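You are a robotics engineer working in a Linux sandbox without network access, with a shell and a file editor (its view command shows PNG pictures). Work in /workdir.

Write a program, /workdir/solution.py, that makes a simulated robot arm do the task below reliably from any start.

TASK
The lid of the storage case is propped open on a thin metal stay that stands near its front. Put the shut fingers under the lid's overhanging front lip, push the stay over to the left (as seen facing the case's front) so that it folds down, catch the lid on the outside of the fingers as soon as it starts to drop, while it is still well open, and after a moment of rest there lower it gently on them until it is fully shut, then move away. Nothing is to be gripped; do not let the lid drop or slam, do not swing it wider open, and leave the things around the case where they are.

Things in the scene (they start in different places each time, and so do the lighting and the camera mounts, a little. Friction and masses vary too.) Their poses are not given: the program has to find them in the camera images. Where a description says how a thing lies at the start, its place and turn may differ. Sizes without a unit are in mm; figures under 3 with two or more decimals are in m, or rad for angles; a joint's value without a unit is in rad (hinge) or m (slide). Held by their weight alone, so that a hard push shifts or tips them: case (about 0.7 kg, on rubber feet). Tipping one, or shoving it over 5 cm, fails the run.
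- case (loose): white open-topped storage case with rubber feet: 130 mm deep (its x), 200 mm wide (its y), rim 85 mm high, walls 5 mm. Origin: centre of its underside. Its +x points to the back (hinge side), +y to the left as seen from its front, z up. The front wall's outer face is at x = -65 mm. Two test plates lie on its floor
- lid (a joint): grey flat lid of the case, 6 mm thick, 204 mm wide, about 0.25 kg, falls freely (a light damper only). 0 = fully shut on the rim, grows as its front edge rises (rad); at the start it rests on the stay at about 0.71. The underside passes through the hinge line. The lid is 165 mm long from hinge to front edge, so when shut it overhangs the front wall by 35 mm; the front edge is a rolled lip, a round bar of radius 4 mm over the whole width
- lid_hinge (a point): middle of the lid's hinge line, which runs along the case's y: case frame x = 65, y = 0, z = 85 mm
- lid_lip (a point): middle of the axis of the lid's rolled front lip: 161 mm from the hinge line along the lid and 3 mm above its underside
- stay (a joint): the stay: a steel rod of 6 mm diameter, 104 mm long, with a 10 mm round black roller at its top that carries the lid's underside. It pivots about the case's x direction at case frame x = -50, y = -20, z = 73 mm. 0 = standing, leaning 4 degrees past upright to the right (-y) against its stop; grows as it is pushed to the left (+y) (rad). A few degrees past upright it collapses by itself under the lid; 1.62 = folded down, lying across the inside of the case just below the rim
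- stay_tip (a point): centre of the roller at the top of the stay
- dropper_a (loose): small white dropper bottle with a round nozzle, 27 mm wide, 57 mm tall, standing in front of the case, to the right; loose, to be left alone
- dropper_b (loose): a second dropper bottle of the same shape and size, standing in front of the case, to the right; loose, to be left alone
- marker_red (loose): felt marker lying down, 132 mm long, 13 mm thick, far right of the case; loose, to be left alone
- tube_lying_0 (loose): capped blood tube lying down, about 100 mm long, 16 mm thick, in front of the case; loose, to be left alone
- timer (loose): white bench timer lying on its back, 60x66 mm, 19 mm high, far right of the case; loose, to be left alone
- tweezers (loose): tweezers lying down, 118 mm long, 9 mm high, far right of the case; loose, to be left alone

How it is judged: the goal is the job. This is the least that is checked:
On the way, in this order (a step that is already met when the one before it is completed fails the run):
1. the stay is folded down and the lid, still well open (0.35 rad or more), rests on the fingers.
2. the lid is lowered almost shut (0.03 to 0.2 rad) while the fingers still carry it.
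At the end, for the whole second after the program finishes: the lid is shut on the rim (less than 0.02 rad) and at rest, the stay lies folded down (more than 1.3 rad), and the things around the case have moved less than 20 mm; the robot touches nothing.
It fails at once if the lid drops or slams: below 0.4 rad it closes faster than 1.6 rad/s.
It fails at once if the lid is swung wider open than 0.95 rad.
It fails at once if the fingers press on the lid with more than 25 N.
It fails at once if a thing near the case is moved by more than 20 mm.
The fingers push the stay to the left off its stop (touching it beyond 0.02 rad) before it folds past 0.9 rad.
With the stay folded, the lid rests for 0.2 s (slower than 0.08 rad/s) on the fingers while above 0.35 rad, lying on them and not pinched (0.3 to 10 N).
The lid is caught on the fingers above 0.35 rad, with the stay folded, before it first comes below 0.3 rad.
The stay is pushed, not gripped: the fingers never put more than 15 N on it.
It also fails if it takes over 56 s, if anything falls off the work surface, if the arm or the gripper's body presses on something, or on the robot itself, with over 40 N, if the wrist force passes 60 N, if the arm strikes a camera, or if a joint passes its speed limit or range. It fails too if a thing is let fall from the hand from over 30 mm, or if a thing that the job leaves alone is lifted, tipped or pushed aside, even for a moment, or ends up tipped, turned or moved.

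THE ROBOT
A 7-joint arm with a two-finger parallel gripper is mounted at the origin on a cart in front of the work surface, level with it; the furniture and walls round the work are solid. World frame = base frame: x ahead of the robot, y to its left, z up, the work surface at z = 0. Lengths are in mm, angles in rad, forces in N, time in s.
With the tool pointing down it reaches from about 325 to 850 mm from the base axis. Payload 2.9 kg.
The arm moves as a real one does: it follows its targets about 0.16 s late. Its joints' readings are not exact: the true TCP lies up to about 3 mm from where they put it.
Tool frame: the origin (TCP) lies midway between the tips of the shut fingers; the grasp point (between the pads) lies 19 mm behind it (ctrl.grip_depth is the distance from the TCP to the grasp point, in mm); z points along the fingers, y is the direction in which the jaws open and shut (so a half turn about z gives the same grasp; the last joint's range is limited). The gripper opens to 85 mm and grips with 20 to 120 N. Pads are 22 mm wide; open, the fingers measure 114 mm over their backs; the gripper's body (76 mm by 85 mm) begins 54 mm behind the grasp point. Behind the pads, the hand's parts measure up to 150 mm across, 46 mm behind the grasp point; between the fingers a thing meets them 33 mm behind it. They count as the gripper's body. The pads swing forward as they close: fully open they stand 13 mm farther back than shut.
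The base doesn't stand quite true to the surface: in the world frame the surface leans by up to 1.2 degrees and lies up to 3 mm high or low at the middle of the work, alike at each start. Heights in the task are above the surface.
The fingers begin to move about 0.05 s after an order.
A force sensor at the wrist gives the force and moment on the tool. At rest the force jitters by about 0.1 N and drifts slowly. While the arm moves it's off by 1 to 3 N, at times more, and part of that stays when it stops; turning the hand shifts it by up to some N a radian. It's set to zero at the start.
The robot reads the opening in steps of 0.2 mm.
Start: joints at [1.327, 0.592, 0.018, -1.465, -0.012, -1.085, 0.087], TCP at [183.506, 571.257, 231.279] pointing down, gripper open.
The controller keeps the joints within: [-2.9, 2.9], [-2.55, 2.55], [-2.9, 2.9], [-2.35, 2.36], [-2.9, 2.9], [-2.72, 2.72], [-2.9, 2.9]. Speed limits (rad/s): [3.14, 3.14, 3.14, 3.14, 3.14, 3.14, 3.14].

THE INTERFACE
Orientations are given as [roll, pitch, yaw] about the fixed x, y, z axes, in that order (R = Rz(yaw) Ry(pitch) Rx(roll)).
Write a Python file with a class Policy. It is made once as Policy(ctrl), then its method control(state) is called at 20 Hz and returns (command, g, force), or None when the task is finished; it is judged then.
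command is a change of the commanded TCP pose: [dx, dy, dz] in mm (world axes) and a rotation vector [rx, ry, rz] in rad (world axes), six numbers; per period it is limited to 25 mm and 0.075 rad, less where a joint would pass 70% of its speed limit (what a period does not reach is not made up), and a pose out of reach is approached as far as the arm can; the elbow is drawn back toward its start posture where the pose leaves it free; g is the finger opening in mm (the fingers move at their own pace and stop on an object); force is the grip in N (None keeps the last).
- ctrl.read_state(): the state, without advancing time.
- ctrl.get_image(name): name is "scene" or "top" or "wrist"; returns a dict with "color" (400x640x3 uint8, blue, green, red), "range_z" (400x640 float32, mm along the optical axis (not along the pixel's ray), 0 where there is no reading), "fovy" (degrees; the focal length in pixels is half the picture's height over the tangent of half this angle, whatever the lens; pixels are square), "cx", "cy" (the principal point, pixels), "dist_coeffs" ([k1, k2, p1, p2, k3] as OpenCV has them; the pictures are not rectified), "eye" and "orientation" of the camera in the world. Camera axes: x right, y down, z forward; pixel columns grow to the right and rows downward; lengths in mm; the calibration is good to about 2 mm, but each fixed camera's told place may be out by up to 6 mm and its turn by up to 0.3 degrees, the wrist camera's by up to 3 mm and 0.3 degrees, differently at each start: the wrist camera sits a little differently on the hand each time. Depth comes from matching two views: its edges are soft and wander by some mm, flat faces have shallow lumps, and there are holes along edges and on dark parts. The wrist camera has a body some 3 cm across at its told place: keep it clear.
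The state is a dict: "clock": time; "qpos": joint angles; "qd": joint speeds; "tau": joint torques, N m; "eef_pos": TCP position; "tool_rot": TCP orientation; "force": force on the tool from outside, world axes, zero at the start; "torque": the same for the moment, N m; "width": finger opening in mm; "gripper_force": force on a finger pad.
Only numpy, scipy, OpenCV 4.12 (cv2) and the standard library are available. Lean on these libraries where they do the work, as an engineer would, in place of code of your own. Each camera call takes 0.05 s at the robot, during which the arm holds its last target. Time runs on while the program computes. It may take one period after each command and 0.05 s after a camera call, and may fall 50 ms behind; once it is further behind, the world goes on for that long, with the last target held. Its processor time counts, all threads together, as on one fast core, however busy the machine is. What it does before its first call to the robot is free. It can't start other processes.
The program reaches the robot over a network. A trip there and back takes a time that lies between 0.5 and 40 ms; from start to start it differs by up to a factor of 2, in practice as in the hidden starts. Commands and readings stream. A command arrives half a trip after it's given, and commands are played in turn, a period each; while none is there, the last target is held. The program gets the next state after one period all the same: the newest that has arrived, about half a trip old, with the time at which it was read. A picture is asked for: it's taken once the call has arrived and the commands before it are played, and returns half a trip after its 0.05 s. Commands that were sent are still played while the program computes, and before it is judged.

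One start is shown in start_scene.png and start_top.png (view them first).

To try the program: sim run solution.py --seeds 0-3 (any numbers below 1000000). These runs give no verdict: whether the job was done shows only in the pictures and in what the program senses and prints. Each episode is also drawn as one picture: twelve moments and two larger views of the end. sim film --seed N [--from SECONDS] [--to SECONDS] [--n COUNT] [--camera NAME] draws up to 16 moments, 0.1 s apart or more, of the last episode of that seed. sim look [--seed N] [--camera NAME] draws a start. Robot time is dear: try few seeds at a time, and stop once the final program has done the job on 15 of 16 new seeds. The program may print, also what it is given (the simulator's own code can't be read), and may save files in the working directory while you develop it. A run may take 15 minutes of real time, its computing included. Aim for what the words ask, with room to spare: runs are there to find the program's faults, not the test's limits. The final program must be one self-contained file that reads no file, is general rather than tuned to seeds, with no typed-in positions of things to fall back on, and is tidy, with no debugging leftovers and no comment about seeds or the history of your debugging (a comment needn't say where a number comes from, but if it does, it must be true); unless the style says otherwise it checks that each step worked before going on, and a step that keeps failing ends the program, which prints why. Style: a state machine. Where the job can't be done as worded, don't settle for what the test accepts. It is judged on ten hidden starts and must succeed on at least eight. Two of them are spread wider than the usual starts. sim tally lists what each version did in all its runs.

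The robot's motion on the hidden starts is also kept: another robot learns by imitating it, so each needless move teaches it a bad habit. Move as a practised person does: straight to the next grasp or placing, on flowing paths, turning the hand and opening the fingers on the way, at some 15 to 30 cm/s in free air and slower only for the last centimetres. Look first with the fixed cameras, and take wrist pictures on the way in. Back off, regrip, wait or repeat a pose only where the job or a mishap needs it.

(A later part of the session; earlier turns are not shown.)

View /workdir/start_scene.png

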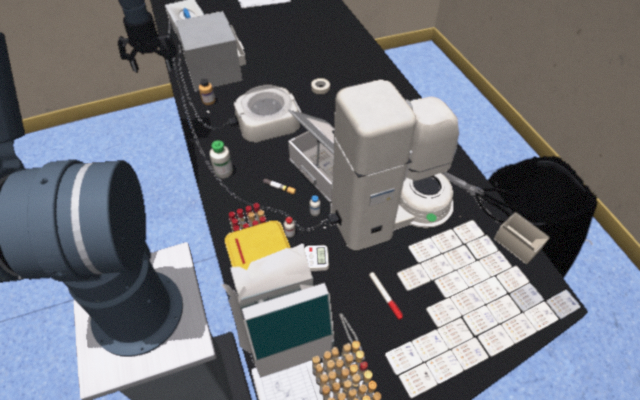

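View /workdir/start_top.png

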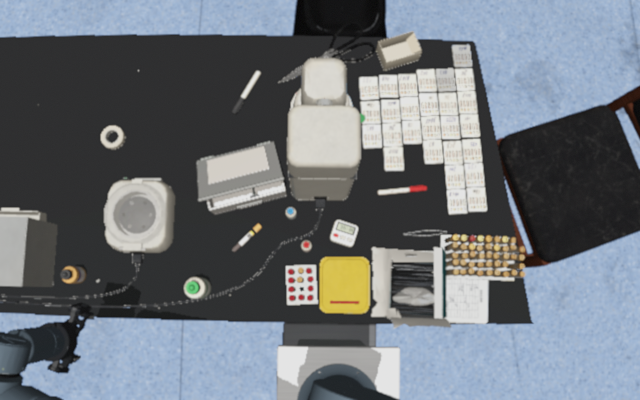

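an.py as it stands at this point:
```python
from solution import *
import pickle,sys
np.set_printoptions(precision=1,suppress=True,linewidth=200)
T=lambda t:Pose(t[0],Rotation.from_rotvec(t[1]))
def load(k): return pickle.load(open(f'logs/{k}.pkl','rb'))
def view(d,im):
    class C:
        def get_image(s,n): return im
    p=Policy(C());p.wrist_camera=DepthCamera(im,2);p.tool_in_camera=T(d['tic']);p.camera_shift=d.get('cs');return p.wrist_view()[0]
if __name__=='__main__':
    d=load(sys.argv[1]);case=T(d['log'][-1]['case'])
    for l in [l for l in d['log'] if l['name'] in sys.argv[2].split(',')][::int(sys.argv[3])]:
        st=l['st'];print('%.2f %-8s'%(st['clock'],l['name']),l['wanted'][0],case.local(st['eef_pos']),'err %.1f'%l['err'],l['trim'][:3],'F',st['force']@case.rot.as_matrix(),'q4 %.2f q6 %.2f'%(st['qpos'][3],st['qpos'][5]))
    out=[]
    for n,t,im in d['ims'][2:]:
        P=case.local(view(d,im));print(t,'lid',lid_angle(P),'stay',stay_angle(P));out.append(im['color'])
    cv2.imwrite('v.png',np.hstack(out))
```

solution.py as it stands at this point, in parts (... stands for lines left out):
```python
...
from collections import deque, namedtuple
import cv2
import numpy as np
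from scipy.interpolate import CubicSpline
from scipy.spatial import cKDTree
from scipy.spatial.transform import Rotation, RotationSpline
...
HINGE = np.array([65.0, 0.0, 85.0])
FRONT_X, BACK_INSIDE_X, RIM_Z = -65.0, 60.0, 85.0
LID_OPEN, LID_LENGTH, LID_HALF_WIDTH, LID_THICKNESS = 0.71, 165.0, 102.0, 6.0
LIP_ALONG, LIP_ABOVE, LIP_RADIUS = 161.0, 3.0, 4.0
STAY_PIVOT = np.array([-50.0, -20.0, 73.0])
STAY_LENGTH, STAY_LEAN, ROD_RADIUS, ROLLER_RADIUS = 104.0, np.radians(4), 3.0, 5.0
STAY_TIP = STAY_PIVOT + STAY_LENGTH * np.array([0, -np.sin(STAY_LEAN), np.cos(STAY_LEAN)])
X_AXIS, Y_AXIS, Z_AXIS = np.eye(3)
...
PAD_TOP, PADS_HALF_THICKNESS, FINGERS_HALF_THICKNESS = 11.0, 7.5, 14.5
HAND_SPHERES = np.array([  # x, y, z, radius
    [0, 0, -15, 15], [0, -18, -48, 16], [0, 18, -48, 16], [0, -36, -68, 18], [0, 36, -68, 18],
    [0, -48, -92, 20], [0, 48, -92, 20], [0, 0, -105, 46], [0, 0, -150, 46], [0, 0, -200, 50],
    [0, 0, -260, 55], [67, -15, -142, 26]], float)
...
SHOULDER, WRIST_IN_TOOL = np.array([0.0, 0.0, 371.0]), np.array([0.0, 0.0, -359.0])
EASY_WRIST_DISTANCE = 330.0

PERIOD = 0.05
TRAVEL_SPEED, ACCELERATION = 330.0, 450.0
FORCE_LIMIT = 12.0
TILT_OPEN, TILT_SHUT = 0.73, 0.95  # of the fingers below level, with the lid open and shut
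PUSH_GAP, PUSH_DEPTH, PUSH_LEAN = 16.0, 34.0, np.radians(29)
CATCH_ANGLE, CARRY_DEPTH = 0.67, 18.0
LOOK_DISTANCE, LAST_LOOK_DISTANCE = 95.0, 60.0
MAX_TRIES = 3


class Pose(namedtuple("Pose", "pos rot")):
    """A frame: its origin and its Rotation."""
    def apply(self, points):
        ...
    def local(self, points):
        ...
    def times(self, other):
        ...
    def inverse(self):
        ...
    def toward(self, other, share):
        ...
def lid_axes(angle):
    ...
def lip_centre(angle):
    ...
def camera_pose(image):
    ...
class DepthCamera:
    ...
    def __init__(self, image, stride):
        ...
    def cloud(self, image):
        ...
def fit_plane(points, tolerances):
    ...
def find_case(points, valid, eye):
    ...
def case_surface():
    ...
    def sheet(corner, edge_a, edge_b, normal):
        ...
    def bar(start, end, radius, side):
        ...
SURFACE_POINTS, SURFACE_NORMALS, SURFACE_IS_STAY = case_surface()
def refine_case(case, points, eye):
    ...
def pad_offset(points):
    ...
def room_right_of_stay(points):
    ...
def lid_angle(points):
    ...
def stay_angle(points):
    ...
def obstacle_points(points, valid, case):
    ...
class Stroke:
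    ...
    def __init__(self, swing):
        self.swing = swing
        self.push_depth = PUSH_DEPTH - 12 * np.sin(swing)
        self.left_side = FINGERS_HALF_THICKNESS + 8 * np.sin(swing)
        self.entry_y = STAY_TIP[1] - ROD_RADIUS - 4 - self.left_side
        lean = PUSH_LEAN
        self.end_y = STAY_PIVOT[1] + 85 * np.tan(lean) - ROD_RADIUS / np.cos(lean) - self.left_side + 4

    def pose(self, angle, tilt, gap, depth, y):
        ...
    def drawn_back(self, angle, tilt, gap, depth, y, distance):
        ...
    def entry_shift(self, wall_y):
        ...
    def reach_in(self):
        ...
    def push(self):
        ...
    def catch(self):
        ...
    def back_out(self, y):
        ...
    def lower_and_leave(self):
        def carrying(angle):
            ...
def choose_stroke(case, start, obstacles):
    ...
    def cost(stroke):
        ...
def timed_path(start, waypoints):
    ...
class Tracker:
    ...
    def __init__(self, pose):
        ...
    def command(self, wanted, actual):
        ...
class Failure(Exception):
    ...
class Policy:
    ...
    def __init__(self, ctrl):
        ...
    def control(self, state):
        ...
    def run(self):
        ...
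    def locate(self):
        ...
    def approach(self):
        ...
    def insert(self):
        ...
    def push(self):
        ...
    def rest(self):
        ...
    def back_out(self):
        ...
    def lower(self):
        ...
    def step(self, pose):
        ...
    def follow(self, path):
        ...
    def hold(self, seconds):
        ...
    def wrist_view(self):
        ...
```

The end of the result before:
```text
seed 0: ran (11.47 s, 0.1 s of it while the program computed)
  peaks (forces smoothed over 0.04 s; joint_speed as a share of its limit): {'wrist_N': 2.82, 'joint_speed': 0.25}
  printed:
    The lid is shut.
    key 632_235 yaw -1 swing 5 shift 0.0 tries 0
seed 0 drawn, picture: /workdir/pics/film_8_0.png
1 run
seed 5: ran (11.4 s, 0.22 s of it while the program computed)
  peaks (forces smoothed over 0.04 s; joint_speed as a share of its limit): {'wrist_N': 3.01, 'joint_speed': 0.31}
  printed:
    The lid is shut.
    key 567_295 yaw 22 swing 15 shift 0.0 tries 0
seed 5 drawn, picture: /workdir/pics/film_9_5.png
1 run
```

```bash
cd /workdir; python3 an.py 567_295 push,rest 1; cp v.png v2.png; python3 an.py 632_235 push,rest 1; python3 -c "
import cv2,numpy as np
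cv2.imwrite('v.png',np.vstack([cv2.imread('v.png'),cv2.imread('v2.png')]))";  sim film --seed 0 --from 4.7 --to 6.2 --n 16 --camera wrist;  sim film --seed 5 --from 4.7 --to 6.2 --n 16 --camera scene
```

View /workdir/v.png

```text
4.16 push     [-52.8 -50.3 148.5] [-59.6 -50.3 151.1] err 2.4 [-4.1 -3.3 -2. ] F [-0.2 -0.1 -0.5] q4 -2.17 q6 0.48
4.21 push     [-52.8 -48.6 148.5] [-57.9 -50.8 150. ] err 2.2 [-4.  -3.1 -1.8] F [ 0.2 -0.3 -0. ] q4 -2.16 q6 0.48
4.26 push     [-52.8 -45.9 148.5] [-56.7 -51.2 149. ] err 2.3 [-3.8 -2.9 -1.6] F [0.5 0.2 0.2] q4 -2.16 q6 0.48
4.31 push     [-52.8 -43.2 148.5] [-56.3 -51.6 147.8] err 3.0 [-3.7 -2.6 -1.4] F [-0.4 -0.3 -0. ] q4 -2.16 q6 0.48
4.36 push     [-52.8 -40.4 148.5] [-55.9 -51.6 147.2] err 3.1 [-3.5 -2.4 -1.1] F [-0.1 -0.6 -0.1] q4 -2.16 q6 0.48
4.41 push     [-52.8 -37.7 148.5] [-54.9 -50.4 147.3] err 2.3 [-3.4 -2.4 -0.9] F [-0.1  0.1  0. ] q4 -2.15 q6 0.48
4.46 push     [-52.8 -34.9 148.5] [-53.3 -49.6 148.1] err 0.6 [-3.3 -2.4 -0.9] F [ 0.6  0.6 -0.1] q4 -2.15 q6 0.48
4.51 push     [-52.8 -32.2 148.5] [-52.7 -48.9 149. ] err 0.5 [-3.3 -2.4 -0.9] F [ 0.1 -1.   0.5] q4 -2.14 q6 0.48
4.56 push     [-52.8 -29.4 148.5] [-53.2 -45.7 148.6] err 0.4 [-3.3 -2.4 -1. ] F [-0.3 -0.3 -0.3] q4 -2.14 q6 0.47
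4.61 push     [-52.8 -26.7 148.5] [-53.3 -41.7 148.5] err 0.5 [-3.2 -2.3 -1. ] F [ 0.2 -0.7 -0.7] q4 -2.13 q6 0.46
4.66 push     [-52.8 -23.9 148.5] [-53.4 -37.9 148.7] err 0.6 [-3.2 -2.3 -1. ] F [ 0.3 -1.4 -0. ] q4 -2.13 q6 0.45
4.71 push     [-52.8 -21.2 148.5] [-53.4 -33.7 148.5] err 0.6 [-3.1 -2.3 -1. ] F [-0.  -0.6  0.4] q4 -2.13 q6 0.44
4.76 push     [-52.8 -18.4 148.5] [-53.6 -29.5 148. ] err 0.9 [-3.  -2.2 -0.9] F [-0.1 -0.2  0.5] q4 -2.12 q6 0.43
4.81 push     [-52.8 -15.7 148.5] [-53.8 -25.6 147.4] err 1.5 [-2.9 -2.2 -0.8] F [-0.7 -0.1 -0.6] q4 -2.12 q6 0.43
4.86 push     [-52.8 -12.9 148.5] [-53.8 -22.3 147.6] err 1.4 [-2.8 -2.2 -0.7] F [-0.6  0.1 -0.7] q4 -2.11 q6 0.42
4.91 push     [-52.8 -10.2 148.5] [-53.7 -19.8 148.8] err 0.9 [-2.7 -2.1 -0.7] F [-0.7 -0.3 -1.2] q4 -2.11 q6 0.41
4.96 push     [-52.8  -7.4 148.5] [-53.3 -17.3 150. ] err 1.6 [-2.6 -2.1 -0.9] F [-0.9 -0.4 -0.8] q4 -2.10 q6 0.40
5.01 push     [-52.8  -4.7 148.5] [-52.9 -14.6 151.3] err 2.8 [-2.6 -2.1 -1.2] F [-0.8 -0.5 -0.8] q4 -2.10 q6 0.40
5.06 push     [-52.8  -1.9 148.5] [-52.3 -11.6 152.6] err 4.1 [-2.7 -2.1 -1.7] F [-0.3 -0.2 -0.1] q4 -2.09 q6 0.39
5.11 push     [-52.8   0.8 148.5] [-52.   -8.8 153.2] err 4.8 [-2.8 -2.1 -2.3] F [ 0.  -0.2  0. ] q4 -2.09 q6 0.38
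5.16 push     [-52.8   3.6 148.5] [-51.9  -6.2 152.8] err 4.4 [-2.9 -2.2 -2.8] F [ 0.3 -0.8  0.3] q4 -2.08 q6 0.37
5.21 push     [-52.8   6.3 148.5] [-52.1  -3.8 152. ] err 3.5 [-2.9 -2.2 -3.2] F [-0.1 -0.6  0.4] q4 -2.08 q6 0.37
5.26 push     [-52.8   8.9 148.5] [-52.3  -1.3 150.9] err 2.4 [-3.  -2.2 -3.5] F [ 0.2 -0.4  0.2] q4 -2.07 q6 0.36
5.31 push     [-52.8  10.6 148.5] [-52.6   1.  149.7] err 1.2 [-3.  -2.2 -3.6] F [ 0.2 -0.7 -0.3] q4 -2.07 q6 0.35
5.36 push     [-52.8  11.1 148.5] [-52.9   3.4 148.7] err 0.2 [-3.  -2.2 -3.7] F [ 0.1  0.  -0.3] q4 -2.06 q6 0.35
5.41 push     [-52.9  11.1 149.1] [-53.2   5.9 147.9] err 0.7 [-3.  -2.2 -3.6] F [ 0.2 -0.2 -0.4] q4 -2.06 q6 0.34
5.46 push     [-53.2  11.1 150.7] [-53.3   8.4 147.3] err 1.3 [-2.9 -2.2 -3.5] F [ 0.   0.1 -0.7] q4 -2.05 q6 0.33
5.51 push     [-53.7  11.1 153.1] [-53.3  10.5 146.9] err 1.7 [-2.8 -2.1 -3.3] F [-0.3  0.1 -0.1] q4 -2.05 q6 0.33
5.56 push     [-54.2  11.1 155.6] [-53.3  11.7 146.8] err 1.9 [-2.8 -2.2 -3.1] F [ 0.2  0.1 -0.4] q4 -2.05 q6 0.33
5.61 push     [-54.7  11.1 158. ] [-53.5  12.  147.2] err 1.7 [-2.6 -2.3 -2.9] F [-0.   0.  -0.9] q4 -2.05 q6 0.32
5.66 push     [-55.2  11.1 160.5] [-53.9  11.5 148.2] err 1.2 [-2.5 -2.2 -2.9] F [-0.2 -0.2 -0.2] q4 -2.05 q6 0.32
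5.71 push     [-55.6  11.1 162.7] [-54.5  10.6 149.1] err 1.7 [-2.3 -2.1 -2.8] F [-0.1 -0.3  0.1] q4 -2.05 q6 0.32
5.76 push     [-55.9  11.1 164. ] [-55.2  10.  150.2] err 2.3 [-2.2 -1.9 -2.8] F [-0.2 -0.2 -0.6] q4 -2.05 q6 0.31
5.81 push     [-55.9  11.1 164.1] [-55.6   9.8 152.3] err 2.4 [-2.  -1.7 -2.7] F [-0.4 -0.5 -0.1] q4 -2.05 q6 0.31
5.86 rest     [-55.9  11.1 164.1] [-55.7  10.1 155.3] err 1.8 [-1.9 -1.5 -2.7] F [-0.3 -0.5 -0.7] q4 -2.05 q6 0.30
5.91 rest     [-55.9  11.1 164.1] [-55.7  10.5 158.3] err 1.2 [-1.8 -1.4 -2.7] F [-0.5 -0.2 -0.9] q4 -2.05 q6 0.30
5.96 rest     [-55.9  11.1 164.1] [-55.5  11.  161. ] err 0.2 [-1.8 -1.4 -2.7] F [-0.2 -0.3 -0.6] q4 -2.05 q6 0.30
6.01 rest     [-55.9  11.1 164.1] [-55.3  11.4 162.8] err 0.5 [-1.8 -1.4 -2.7] F [-0.1 -0.5 -0.9] q4 -2.05 q6 0.30
6.06 rest     [-55.9  11.1 164.1] [-55.2  11.7 163.6] err 0.8 [-1.9 -1.5 -2.7] F [ 0.1 -0.6 -1.1] q4 -2.05 q6 0.29
6.11 rest     [-55.9  11.1 164.1] [-55.2  11.8 163.8] err 0.9 [-1.9 -1.6 -2.7] F [-0.3 -0.9 -1.3] q4 -2.05 q6 0.29
6.16 rest     [-55.9  11.1 164.1] [-55.2  11.9 163.9] err 1.1 [-1.9 -1.7 -2.7] F [-0.6 -1.2 -0.7] q4 -2.05 q6 0.29
6.21 rest     [-55.9  11.1 164.1] [-55.1  12.1 163.8] err 1.3 [-2.  -1.9 -2.7] F [-1.  -1.1 -0.7] q4 -2.05 q6 0.29
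6.26 rest     [-55.9  11.1 164.1] [-55.   12.2 163.8] err 1.4 [-2.  -2.  -2.7] F [-0.9 -1.1 -0.7] q4 -2.05 q6 0.29
6.31 rest     [-55.9  11.1 164.1] [-55.   12.3 163.8] err 1.5 [-2.1 -2.2 -2.6] F [-1.  -1.  -0.7] q4 -2.05 q6 0.29
6.45 rest     [-55.9  11.1 164.1] [-54.9  12.6 163.9] err 1.8 [-2.1 -2.4 -2.6] F [-0.6 -1.1 -1.4] q4 -2.05 q6 0.29
6.50 rest     [-55.9  11.1 164.1] [-54.7  12.8 164.3] err 2.1 [-2.2 -2.7 -2.6] F [ 0.  -1.  -0.9] q4 -2.05 q6 0.29
6.55 rest     [-55.9  11.1 164.1] [-54.6  13.  164.5] err 2.3 [-2.3 -2.9 -2.7] F [-0.4 -0.9 -1. ] q4 -2.05 q6 0.29
2.775 lid 0.7182436665574953 stay 0.009999999999999995
6.3083 lid 0.6798547242167399 stay None
10.0 lid 0.01094245526142229 stay 1.39
4.22 push     [-51.3 -48.9 147.1] [-57.3 -50.  150.3] err 1.6 [-3.1 -2.5 -2.2] F [ 0.6 -0.6  0.6] q4 -2.04 q6 0.30
4.27 push     [-51.3 -47.2 147.1] [-55.5 -49.9 149.1] err 1.3 [-3.  -2.4 -2.1] F [ 0.6 -0.7  0.3] q4 -2.04 q6 0.30
4.32 push     [-51.3 -44.6 147.1] [-54.1 -49.8 148.1] err 1.1 [-2.9 -2.3 -2. ] F [ 0.4 -0.3  0. ] q4 -2.03 q6 0.31
4.37 push     [-51.3 -41.8 147.1] [-53.2 -49.7 147.5] err 1.0 [-2.8 -2.3 -1.9] F [ 0.  -0.7 -0.3] q4 -2.03 q6 0.31
4.42 push     [-51.3 -39.1 147.1] [-52.4 -48.9 147.7] err 0.5 [-2.8 -2.3 -1.9] F [-0.2 -0.8  0.1] q4 -2.03 q6 0.31
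4.47 push     [-51.3 -36.3 147.1] [-51.1 -46.8 148.5] err 1.3 [-2.8 -2.3 -2. ] F [-0.2 -0.1 -0.2] q4 -2.02 q6 0.31
4.52 push     [-51.3 -33.6 147.1] [-49.2 -44.8 149.4] err 3.1 [-3.1 -2.3 -2.3] F [ 0.6 -0.   0.4] q4 -2.02 q6 0.31
4.57 push     [-51.3 -30.8 147.1] [-48.6 -43.6 149.4] err 3.5 [-3.4 -2.3 -2.6] F [ 1.2 -1.1  0.6] q4 -2.01 q6 0.30
4.62 push     [-51.3 -28.1 147.1] [-49.6 -41.3 148.2] err 2.0 [-3.6 -2.3 -2.7] F [ 0.2 -2.   0.8] q4 -2.01 q6 0.29
4.67 push     [-51.3 -25.3 147.1] [-50.7 -38.  146.9] err 0.6 [-3.7 -2.3 -2.7] F [ 0.2 -2.2  0.7] q4 -2.00 q6 0.28
4.72 push     [-51.3 -22.6 147.1] [-51.7 -34.3 145.4] err 1.8 [-3.6 -2.3 -2.5] F [ 0.1 -1.8  1.1] q4 -1.99 q6 0.27
4.77 push     [-51.3 -19.8 147.1] [-52.6 -30.4 144.3] err 3.1 [-3.5 -2.3 -2.1] F [-0.6 -1.  -0.1] q4 -1.99 q6 0.26
4.82 push     [-51.3 -17.1 147.1] [-52.9 -27.5 144.4] err 3.2 [-3.3 -2.3 -1.8] F [ 0.8 -1.2 -0.4] q4 -1.98 q6 0.25
4.87 push     [-51.3 -14.3 147.1] [-53.  -25.3 144.9] err 2.9 [-3.  -2.3 -1.5] F [ 0.5 -1.7 -0.3] q4 -1.98 q6 0.24
4.92 push     [-51.3 -11.6 147.1] [-53.1 -23.  145.4] err 2.6 [-2.8 -2.3 -1.3] F [ 0.4 -1.4 -0.4] q4 -1.97 q6 0.24
4.97 push     [-51.3  -8.8 147.1] [-53.  -20.3 146. ] err 2.1 [-2.6 -2.3 -1.2] F [ 0.1 -1.5 -0.2] q4 -1.96 q6 0.23
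5.02 push     [-51.3  -6.1 147.1] [-52.8 -17.5 146.5] err 1.6 [-2.4 -2.3 -1.1] F [ 0.1 -1.6 -0.4] q4 -1.96 q6 0.22
5.07 push     [-51.3  -3.3 147.1] [-52.5 -14.8 147. ] err 1.3 [-2.3 -2.3 -1.1] F [-0.1 -1.7 -1. ] q4 -1.95 q6 0.21
5.12 push     [-51.3  -0.6 147.1] [-52.4 -12.1 147.3] err 1.2 [-2.1 -2.3 -1.1] F [-0.9 -1.4 -1. ] q4 -1.94 q6 0.20
5.17 push     [-51.3   2.2 147.1] [-52.3  -9.4 147.5] err 1.1 [-2.  -2.3 -1.2] F [-1.2 -2.2 -1.4] q4 -1.94 q6 0.20
5.22 push     [-51.3   4.9 147.1] [-52.1  -6.8 147.6] err 1.0 [-1.9 -2.3 -1.2] F [-0.7 -2.  -1.2] q4 -1.93 q6 0.19
5.27 push     [-51.3   7.7 147.1] [-51.9  -4.1 147.7] err 0.9 [-1.8 -2.3 -1.3] F [-0.8 -2.1 -1.3] q4 -1.93 q6 0.18
5.32 push     [-51.3  10.3 147.1] [-51.7  -1.4 147.8] err 0.8 [-1.8 -2.3 -1.4] F [-1.  -1.6 -1.7] q4 -1.92 q6 0.17
5.37 push     [-51.3  12.  147.1] [-51.5   1.4 147.9] err 0.8 [-1.8 -2.3 -1.5] F [-1.2 -1.5 -1. ] q4 -1.91 q6 0.17
5.42 push     [-51.3  12.5 147.1] [-51.3   4.2 148. ] err 0.8 [-1.8 -2.3 -1.6] F [-1.5 -1.2 -1.4] q4 -1.91 q6 0.16
5.47 push     [-51.4  12.5 147.7] [-51.1   7.  148. ] err 0.8 [-1.8 -2.3 -1.7] F [-1.4 -1.1 -0.4] q4 -1.90 q6 0.15
5.52 push     [-51.9  12.5 149.3] [-50.7  10.  148.3] err 1.3 [-1.8 -2.3 -1.8] F [ 0.  -0.7  0.9] q4 -1.90 q6 0.15
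5.57 push     [-52.5  12.5 151.7] [-50.5  12.2 148.3] err 1.1 [-2.  -2.3 -1.8] F [ 0.1 -0.3  0.6] q4 -1.89 q6 0.14
5.62 push     [-53.2  12.5 154.1] [-50.6  13.2 148.1] err 1.1 [-2.1 -2.4 -1.9] F [0.2 0.1 0.3] q4 -1.89 q6 0.14
5.67 push     [-53.8  12.5 156.5] [-51.   13.1 148.3] err 0.9 [-2.1 -2.4 -1.9] F [ 0.5 -0.2  0.2] q4 -1.89 q6 0.14
5.72 push     [-54.5  12.5 158.9] [-51.3  12.6 149.1] err 0.5 [-2.2 -2.5 -1.9] F [ 0.5 -0.9  0.4] q4 -1.89 q6 0.14
5.77 push     [-55.2  12.5 161.3] [-51.8  12.4 149.9] err 0.2 [-2.2 -2.4 -1.9] F [ 0.6 -0.5  0.2] q4 -1.89 q6 0.13
5.82 push     [-55.7  12.5 163.3] [-52.4  12.1 150.7] err 0.4 [-2.2 -2.4 -1.9] F [ 0.4 -0.7  0.1] q4 -1.89 q6 0.13
5.87 push     [-55.9  12.5 164.1] [-53.1  12.4 152.2] err 0.4 [-2.2 -2.4 -1.9] F [ 0.4 -0.9 -0.3] q4 -1.89 q6 0.13
5.92 push     [-55.9  12.5 164.1] [-53.5  13.2 155. ] err 0.7 [-2.1 -2.5 -1.9] F [ 0.5 -1.1 -1. ] q4 -1.89 q6 0.12
5.97 rest     [-55.9  12.5 164.1] [-53.9  14.  158.1] err 1.6 [-2.2 -2.7 -1.9] F [ 0.7 -1.1 -0.8] q4 -1.89 q6 0.12
6.02 rest     [-55.9  12.5 164.1] [-54.   15.1 161.3] err 2.9 [-2.3 -3.  -1.9] F [ 0.1 -0.8 -1. ] q4 -1.89 q6 0.12
6.07 rest     [-55.9  12.5 164.1] [-53.9  16.1 163.8] err 4.0 [-2.5 -3.4 -2. ] F [ 0.6  0.  -0.3] q4 -1.89 q6 0.12
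6.12 rest     [-55.9  12.5 164.1] [-54.3  15.9 164.9] err 3.8 [-2.7 -3.8 -2.1] F [ 0.2  0.4 -0.8] q4 -1.89 q6 0.12
6.17 rest     [-55.9  12.5 164.1] [-54.9  15.1 165.1] err 3.0 [-2.9 -4.1 -2.2] F [-0.3  0.7 -0.5] q4 -1.89 q6 0.12
6.22 rest     [-55.9  12.5 164.1] [-55.4  14.  165.1] err 1.9 [-3.  -4.3 -2.3] F [-0.2  0.1 -0.5] q4 -1.90 q6 0.12
6.27 rest     [-55.9  12.5 164.1] [-55.9  13.  164.9] err 0.9 [-3.  -4.3 -2.4] F [-0.5  0.3 -0.7] q4 -1.90 q6 0.12
6.32 rest     [-55.9  12.5 164.1] [-56.3  12.1 164.6] err 0.7 [-2.9 -4.3 -2.5] F [-0.5  0.5 -0.5] q4 -1.90 q6 0.12
6.37 rest     [-55.9  12.5 164.1] [-56.7  11.3 164.5] err 1.4 [-2.8 -4.2 -2.5] F [-0.3  0.5 -0.7] q4 -1.90 q6 0.12
6.42 rest     [-55.9  12.5 164.1] [-56.9  10.8 164.4] err 2.0 [-2.7 -4.  -2.5] F [-0.4  0.6 -0.8] q4 -1.90 q6 0.12
6.54 rest     [-55.9  12.5 164.1] [-57.1  10.4 164.3] err 2.4 [-2.5 -3.7 -2.5] F [-0.2  0.7 -0.7] q4 -1.90 q6 0.12
6.59 rest     [-55.9  12.5 164.1] [-57.1  10.4 164.3] err 2.4 [-2.4 -3.5 -2.6] F [-0.2  0.7 -0.7] q4 -1.90 q6 0.12
6.64 rest     [-55.9  12.5 164.1] [-57.1  10.4 164.3] err 2.4 [-2.2 -3.2 -2.6] F [-0.1  0.5 -0.6] q4 -1.90 q6 0.12
2.8917 lid 0.7179061700124252 stay 0.009999999999999995
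6.4167 lid 0.6738617180626563 stay None
10.0917 lid 0.009320618920984916 stay 1.39
picture: /workdir/pics/part_2_0.png
picture: /workdir/pics/part_3_5.png
```

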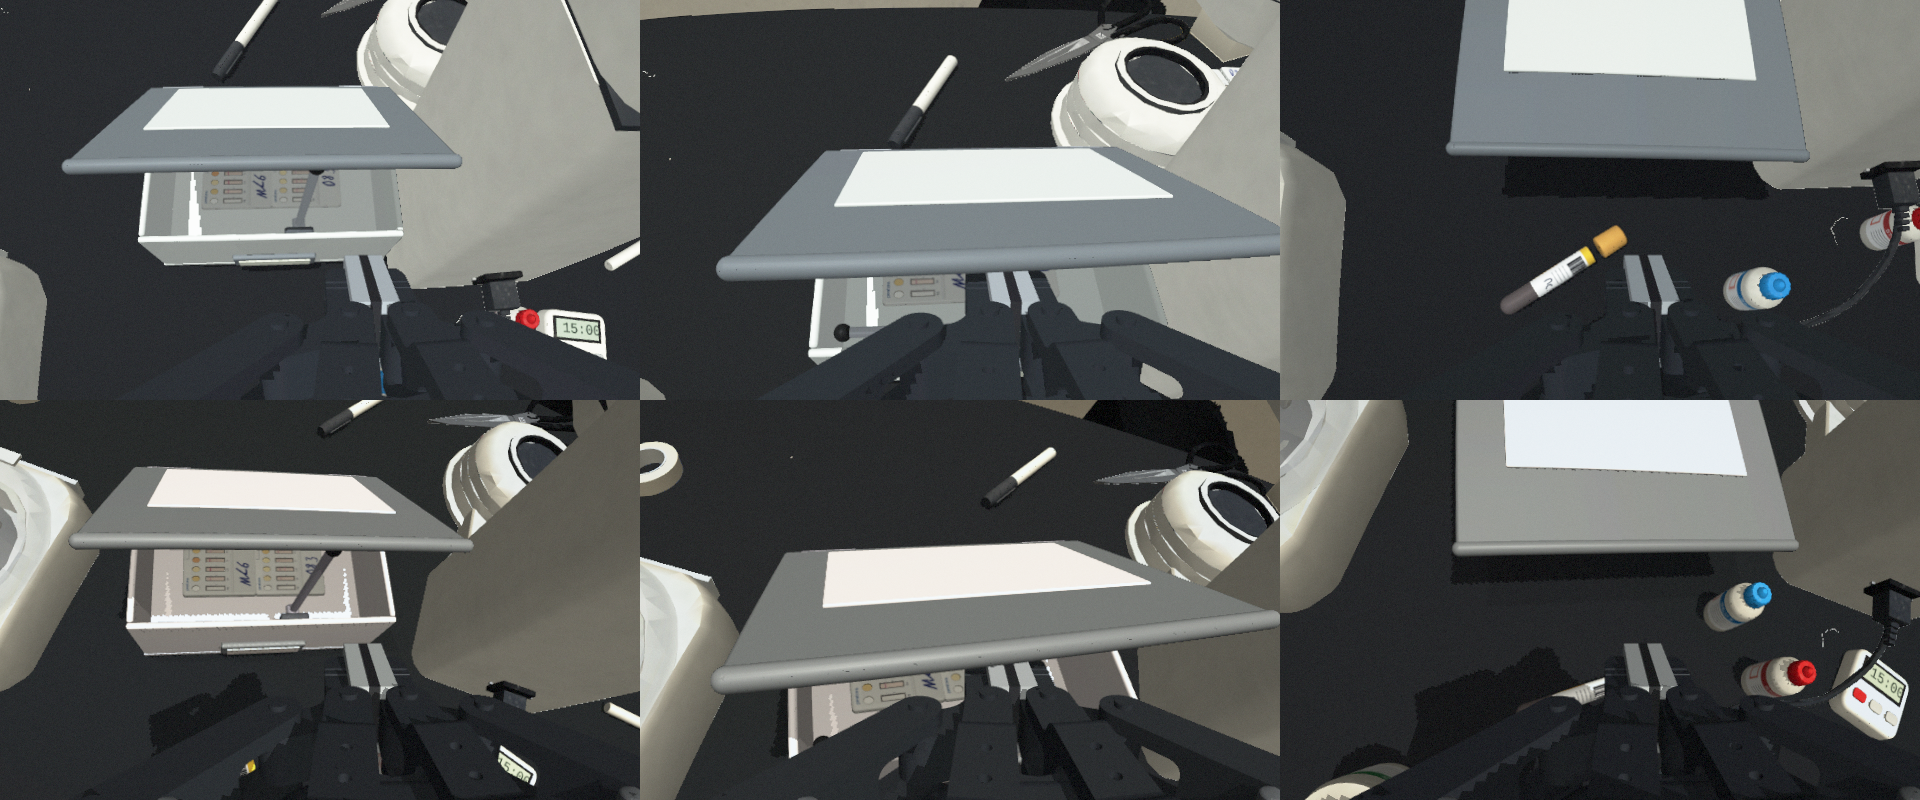

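View /workdir/pics/part_2_0.png

View /workdir/pics/part_3_5.png

```bash
cd /workdir; sim film --seed 5 --from 4.6 --to 6.1 --n 16 --camera wrist
```

View /workdir/pics/part_4_5.png

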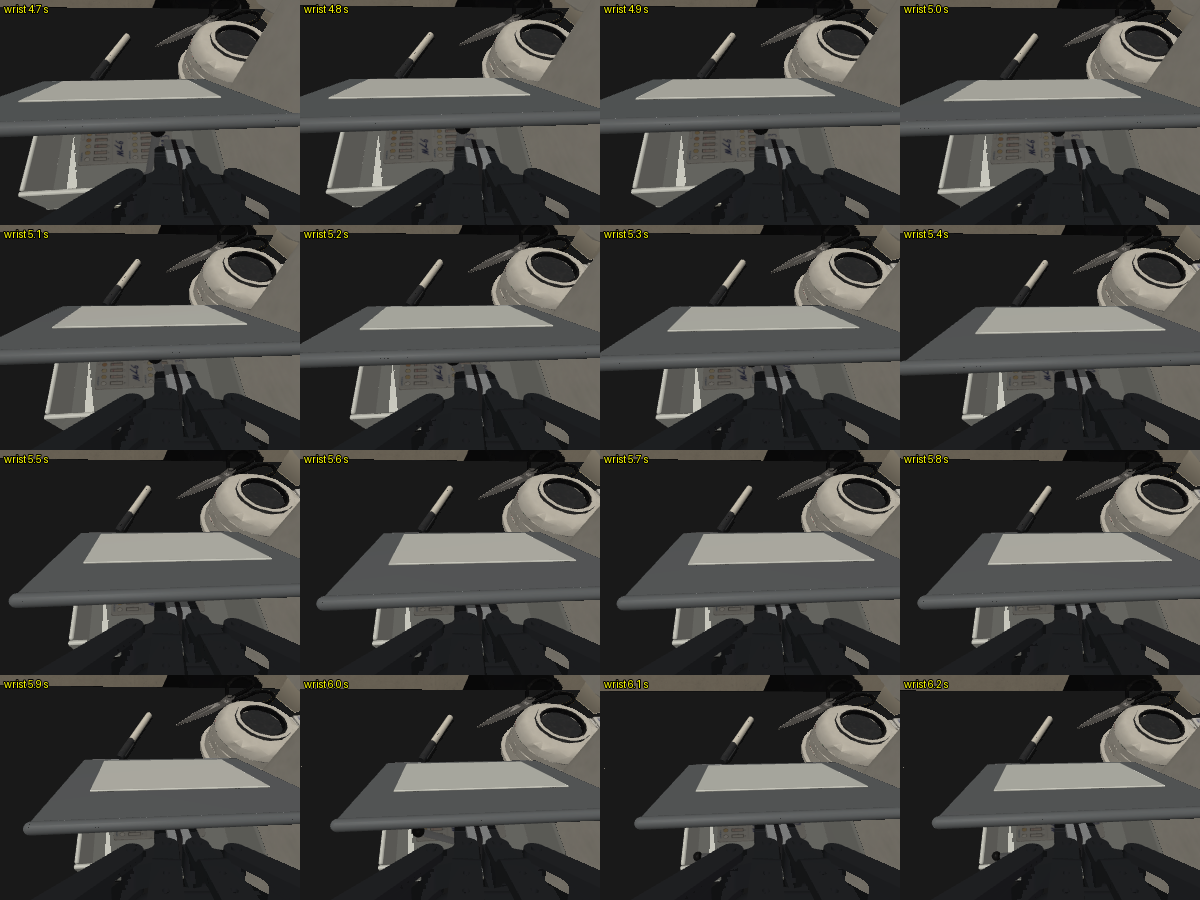

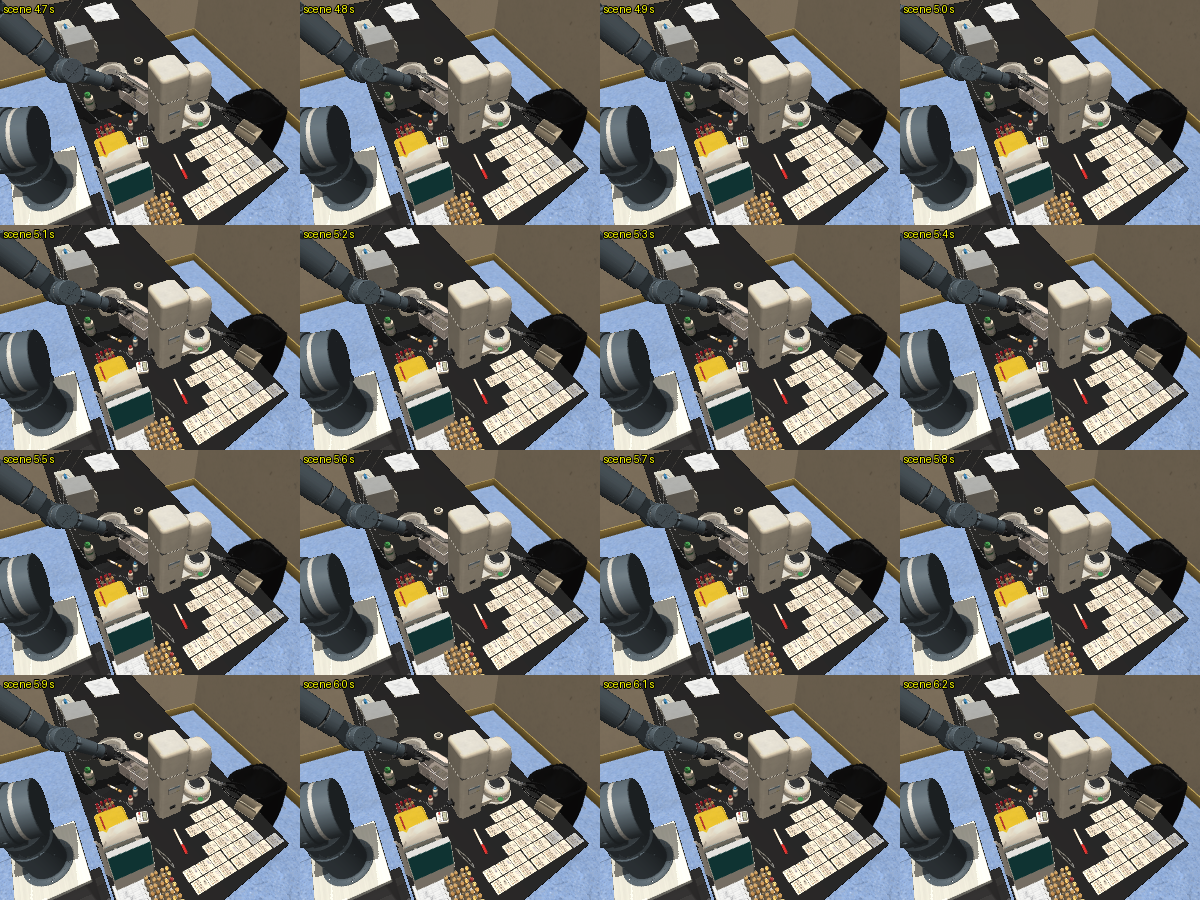

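```text
picture: /workdir/pics/part_4_5.png
```

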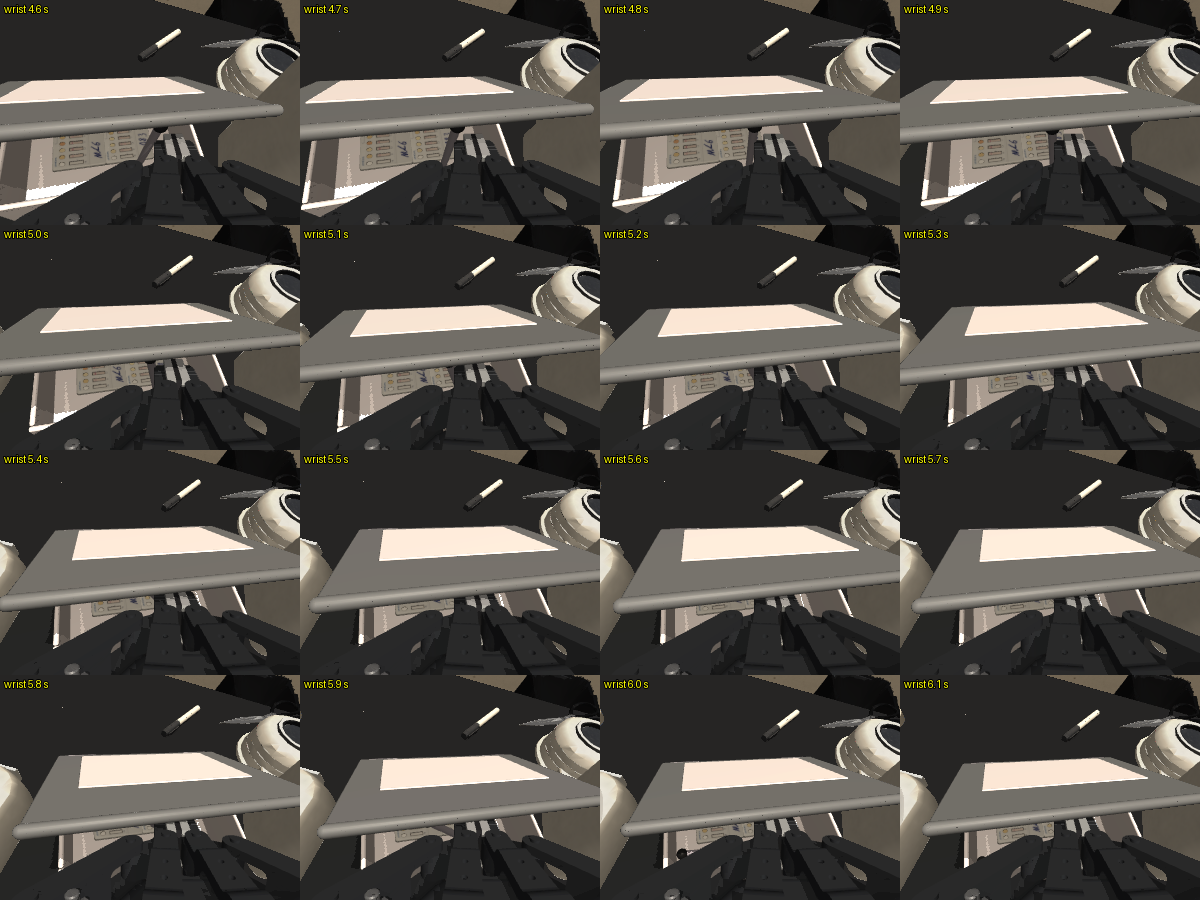

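```bash
cd /workdir; python3 - <<'E'
import re
s=open('solution.py').read()
s=s.replace("16.0, 34.0, np.radians(29)","16.0, 34.0, np.radians(27)").replace("= 0.67, 18.0","= 0.68, 19.0")
s=s.replace("        self.left_side =","        self.carry_depth = CARRY_DEPTH - 9 * np.sin(swing)\n        self.left_side =")
s=re.sub(r"(0|gap), CARRY_DEPTH, self.end_y",r"\1, self.carry_depth, self.end_y",s)
open('solution.py','w').write(s)
E
cat > geo.py <<'E'
from solution import *
np.set_printoptions(precision=1,suppress=True,linewidth=200)
def box(x,y,z): return np.stack(np.meshgrid(x,y,z),-1).reshape(-1,3)
ar=np.linspace
PAD=box(ar(-11,11,23),[-7.5,7.5],ar(-37,0,38));PAD=np.vstack([PAD,box([11],ar(-7.5,7.5,8),ar(-37,0,38)),box(ar(-11,11,23),ar(-7.5,7.5,8),[0])])
def parts(flare):
    F=np.vstack([box(ar(-6.5,6.5,14),[s*(14.5+flare*t)],[-7-t]) for t in range(36) for s in(-1,1)]+[box(ar(-6.5,6.5,14),ar(-14.5,14.5,30),[-7])])
    K=np.vstack([box(ar(-12.5,12.5,10),[s*(26+7*np.cos(a))],[-45+7*np.sin(a)]) for a in ar(0,np.pi,12) for s in(-1,1)]+[box(ar(-12.5,12.5,10),[s*(32+t)],[-43-t]) for t in range(0,34,2) for s in(-1,1)]+[box([12.5],ar(-13,13,14),ar(-60,-38,12))])
    return np.vstack([PAD,F,K]),np.r_[np.zeros(len(PAD)),np.ones(len(F)),np.full(len(K),2)]
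def need(P):
    x,y,z=(P-STAY_PIVOT).T;r=np.hypot(y,z);a=np.arctan2(y,z)
    rod=np.where((abs(x)<3)&(r<104),a+np.sqrt(np.maximum(9-x*x,0))/r,-9)
    h=25-x*x-(r-104)**2;rol=np.where(h>0,a+np.sqrt(np.maximum(h,0))/r,-9)
    m=np.maximum(rod,rol);i=m.argmax();return m[i],r[i],x[i],i
def lid_on(P):
    th=np.arange(.75,-.05,-.002)
    for t in th:
        dd=np.hypot(*(P-lip_centre(t))[:,::2].T)
        if dd.min()<4: return t,dd.argmin()
    return np.nan,0
if __name__=='__main__':
  for flare in (0,.39):
    H,kind=parts(flare)
    for sw in (0,10,20,30,40):
      s=Stroke(np.radians(sw));a=s.reach_in()[-1][0];b=s.push()[0][0];c=s.catch()[0][0]
      line='flare %.1f sw %d:'%(flare,sw)
      for e in ([0,0,0],[-4,0,0],[4,0,0],[0,0,4]):
        e=np.array(e);n0=need(a.apply(H)+e);n=need(b.apply(H)+e)
        rise=max(need(b.toward(c,t).apply(H)+e)[0] for t in ar(.2,1,9));t,i=lid_on(c.apply(H)+e)
        line+=' | in %.0f end %.0f r%.0f x%.0f k%d rise %.0f lid %.2f k%d'%(np.degrees(n0[0]),np.degrees(n[0]),n[1],n[2],kind[n[3]],np.degrees(rise),t,kind[i])
      print(line)
E
python3 geo.py
```

```text
flare 0.0 sw 0: | in -8 end 30 r94 x-1 k1 rise 28 lid 0.68 k0 | in -12 end 27 r86 x-1 k0 rise 26 lid 0.66 k0 | in -7 end 31 r90 x-1 k1 rise 30 lid 0.70 k0 | in -8 end 28 r97 x-1 k1 rise 28 lid 0.70 k0
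flare 0.0 sw 10: | in -8 end 30 r93 x-2 k1 rise 28 lid 0.68 k0 | in -13 end 26 r86 x-1 k0 rise 25 lid 0.66 k0 | in -7 end 31 r89 x-2 k1 rise 30 lid 0.70 k0 | in -8 end 28 r96 x-2 k1 rise 28 lid 0.70 k0
flare 0.0 sw 20: | in -8 end 29 r91 x-2 k1 rise 28 lid 0.68 k0 | in -13 end 25 r87 x-1 k0 rise 24 lid 0.66 k0 | in -7 end 31 r87 x-2 k1 rise 30 lid 0.70 k0 | in -8 end 28 r95 x-1 k1 rise 27 lid 0.70 k0
flare 0.0 sw 30: | in -9 end 29 r89 x-2 k1 rise 28 lid 0.68 k0 | in -14 end 23 r86 x-1 k0 rise 22 lid 0.66 k0 | in -6 end 31 r86 x-2 k1 rise 29 lid 0.70 k2 | in -8 end 28 r94 x-1 k1 rise 27 lid 0.70 k0
flare 0.0 sw 40: | in -9 end 29 r93 x-1 k1 rise 28 lid 0.69 k2 | in -12 end 27 r90 x-3 k1 rise 23 lid 0.67 k2 | in 23 end 31 r102 x-4 k1 rise 30 lid 0.70 k2 | in -8 end 28 r97 x-1 k1 rise 28 lid 0.71 k2
flare 0.4 sw 0: | in -8 end 30 r94 x-1 k1 rise 28 lid 0.68 k0 | in -12 end 27 r86 x-1 k0 rise 26 lid 0.66 k0 | in -6 end 31 r90 x-1 k1 rise 30 lid 0.70 k0 | in -8 end 28 r97 x-1 k1 rise 28 lid 0.70 k0
flare 0.4 sw 10: | in -8 end 30 r93 x-2 k1 rise 28 lid 0.68 k0 | in -13 end 26 r86 x-1 k0 rise 25 lid 0.66 k0 | in -5 end 31 r89 x-2 k1 rise 30 lid 0.70 k0 | in -8 end 28 r96 x-2 k1 rise 28 lid 0.70 k0
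flare 0.4 sw 20: | in -8 end 29 r94 x-2 k1 rise 28 lid 0.68 k0 | in -13 end 25 r87 x-1 k0 rise 24 lid 0.66 k0 | in -4 end 32 r102 x-4 k1 rise 31 lid 0.70 k0 | in -7 end 28 r98 x-2 k1 rise 28 lid 0.70 k0
flare 0.4 sw 30: | in -7 end 30 r95 x-2 k1 rise 29 lid 0.68 k0 | in -14 end 23 r86 x-1 k0 rise 22 lid 0.66 k0 | in -2 end 34 r103 x-3 k1 rise 32 lid 0.70 k2 | in -7 end 30 r102 x-4 k1 rise 29 lid 0.70 k0
flare 0.4 sw 40: | in -5 end 31 r97 x-2 k1 rise 32 lid 0.69 k2 | in -12 end 27 r90 x-3 k1 rise 23 lid 0.67 k2 | in 23 end 36 r105 x-3 k1 rise 34 lid 0.70 k2 | in -5 end 32 r104 x-4 k1 rise 30 lid 0.71 k2
```

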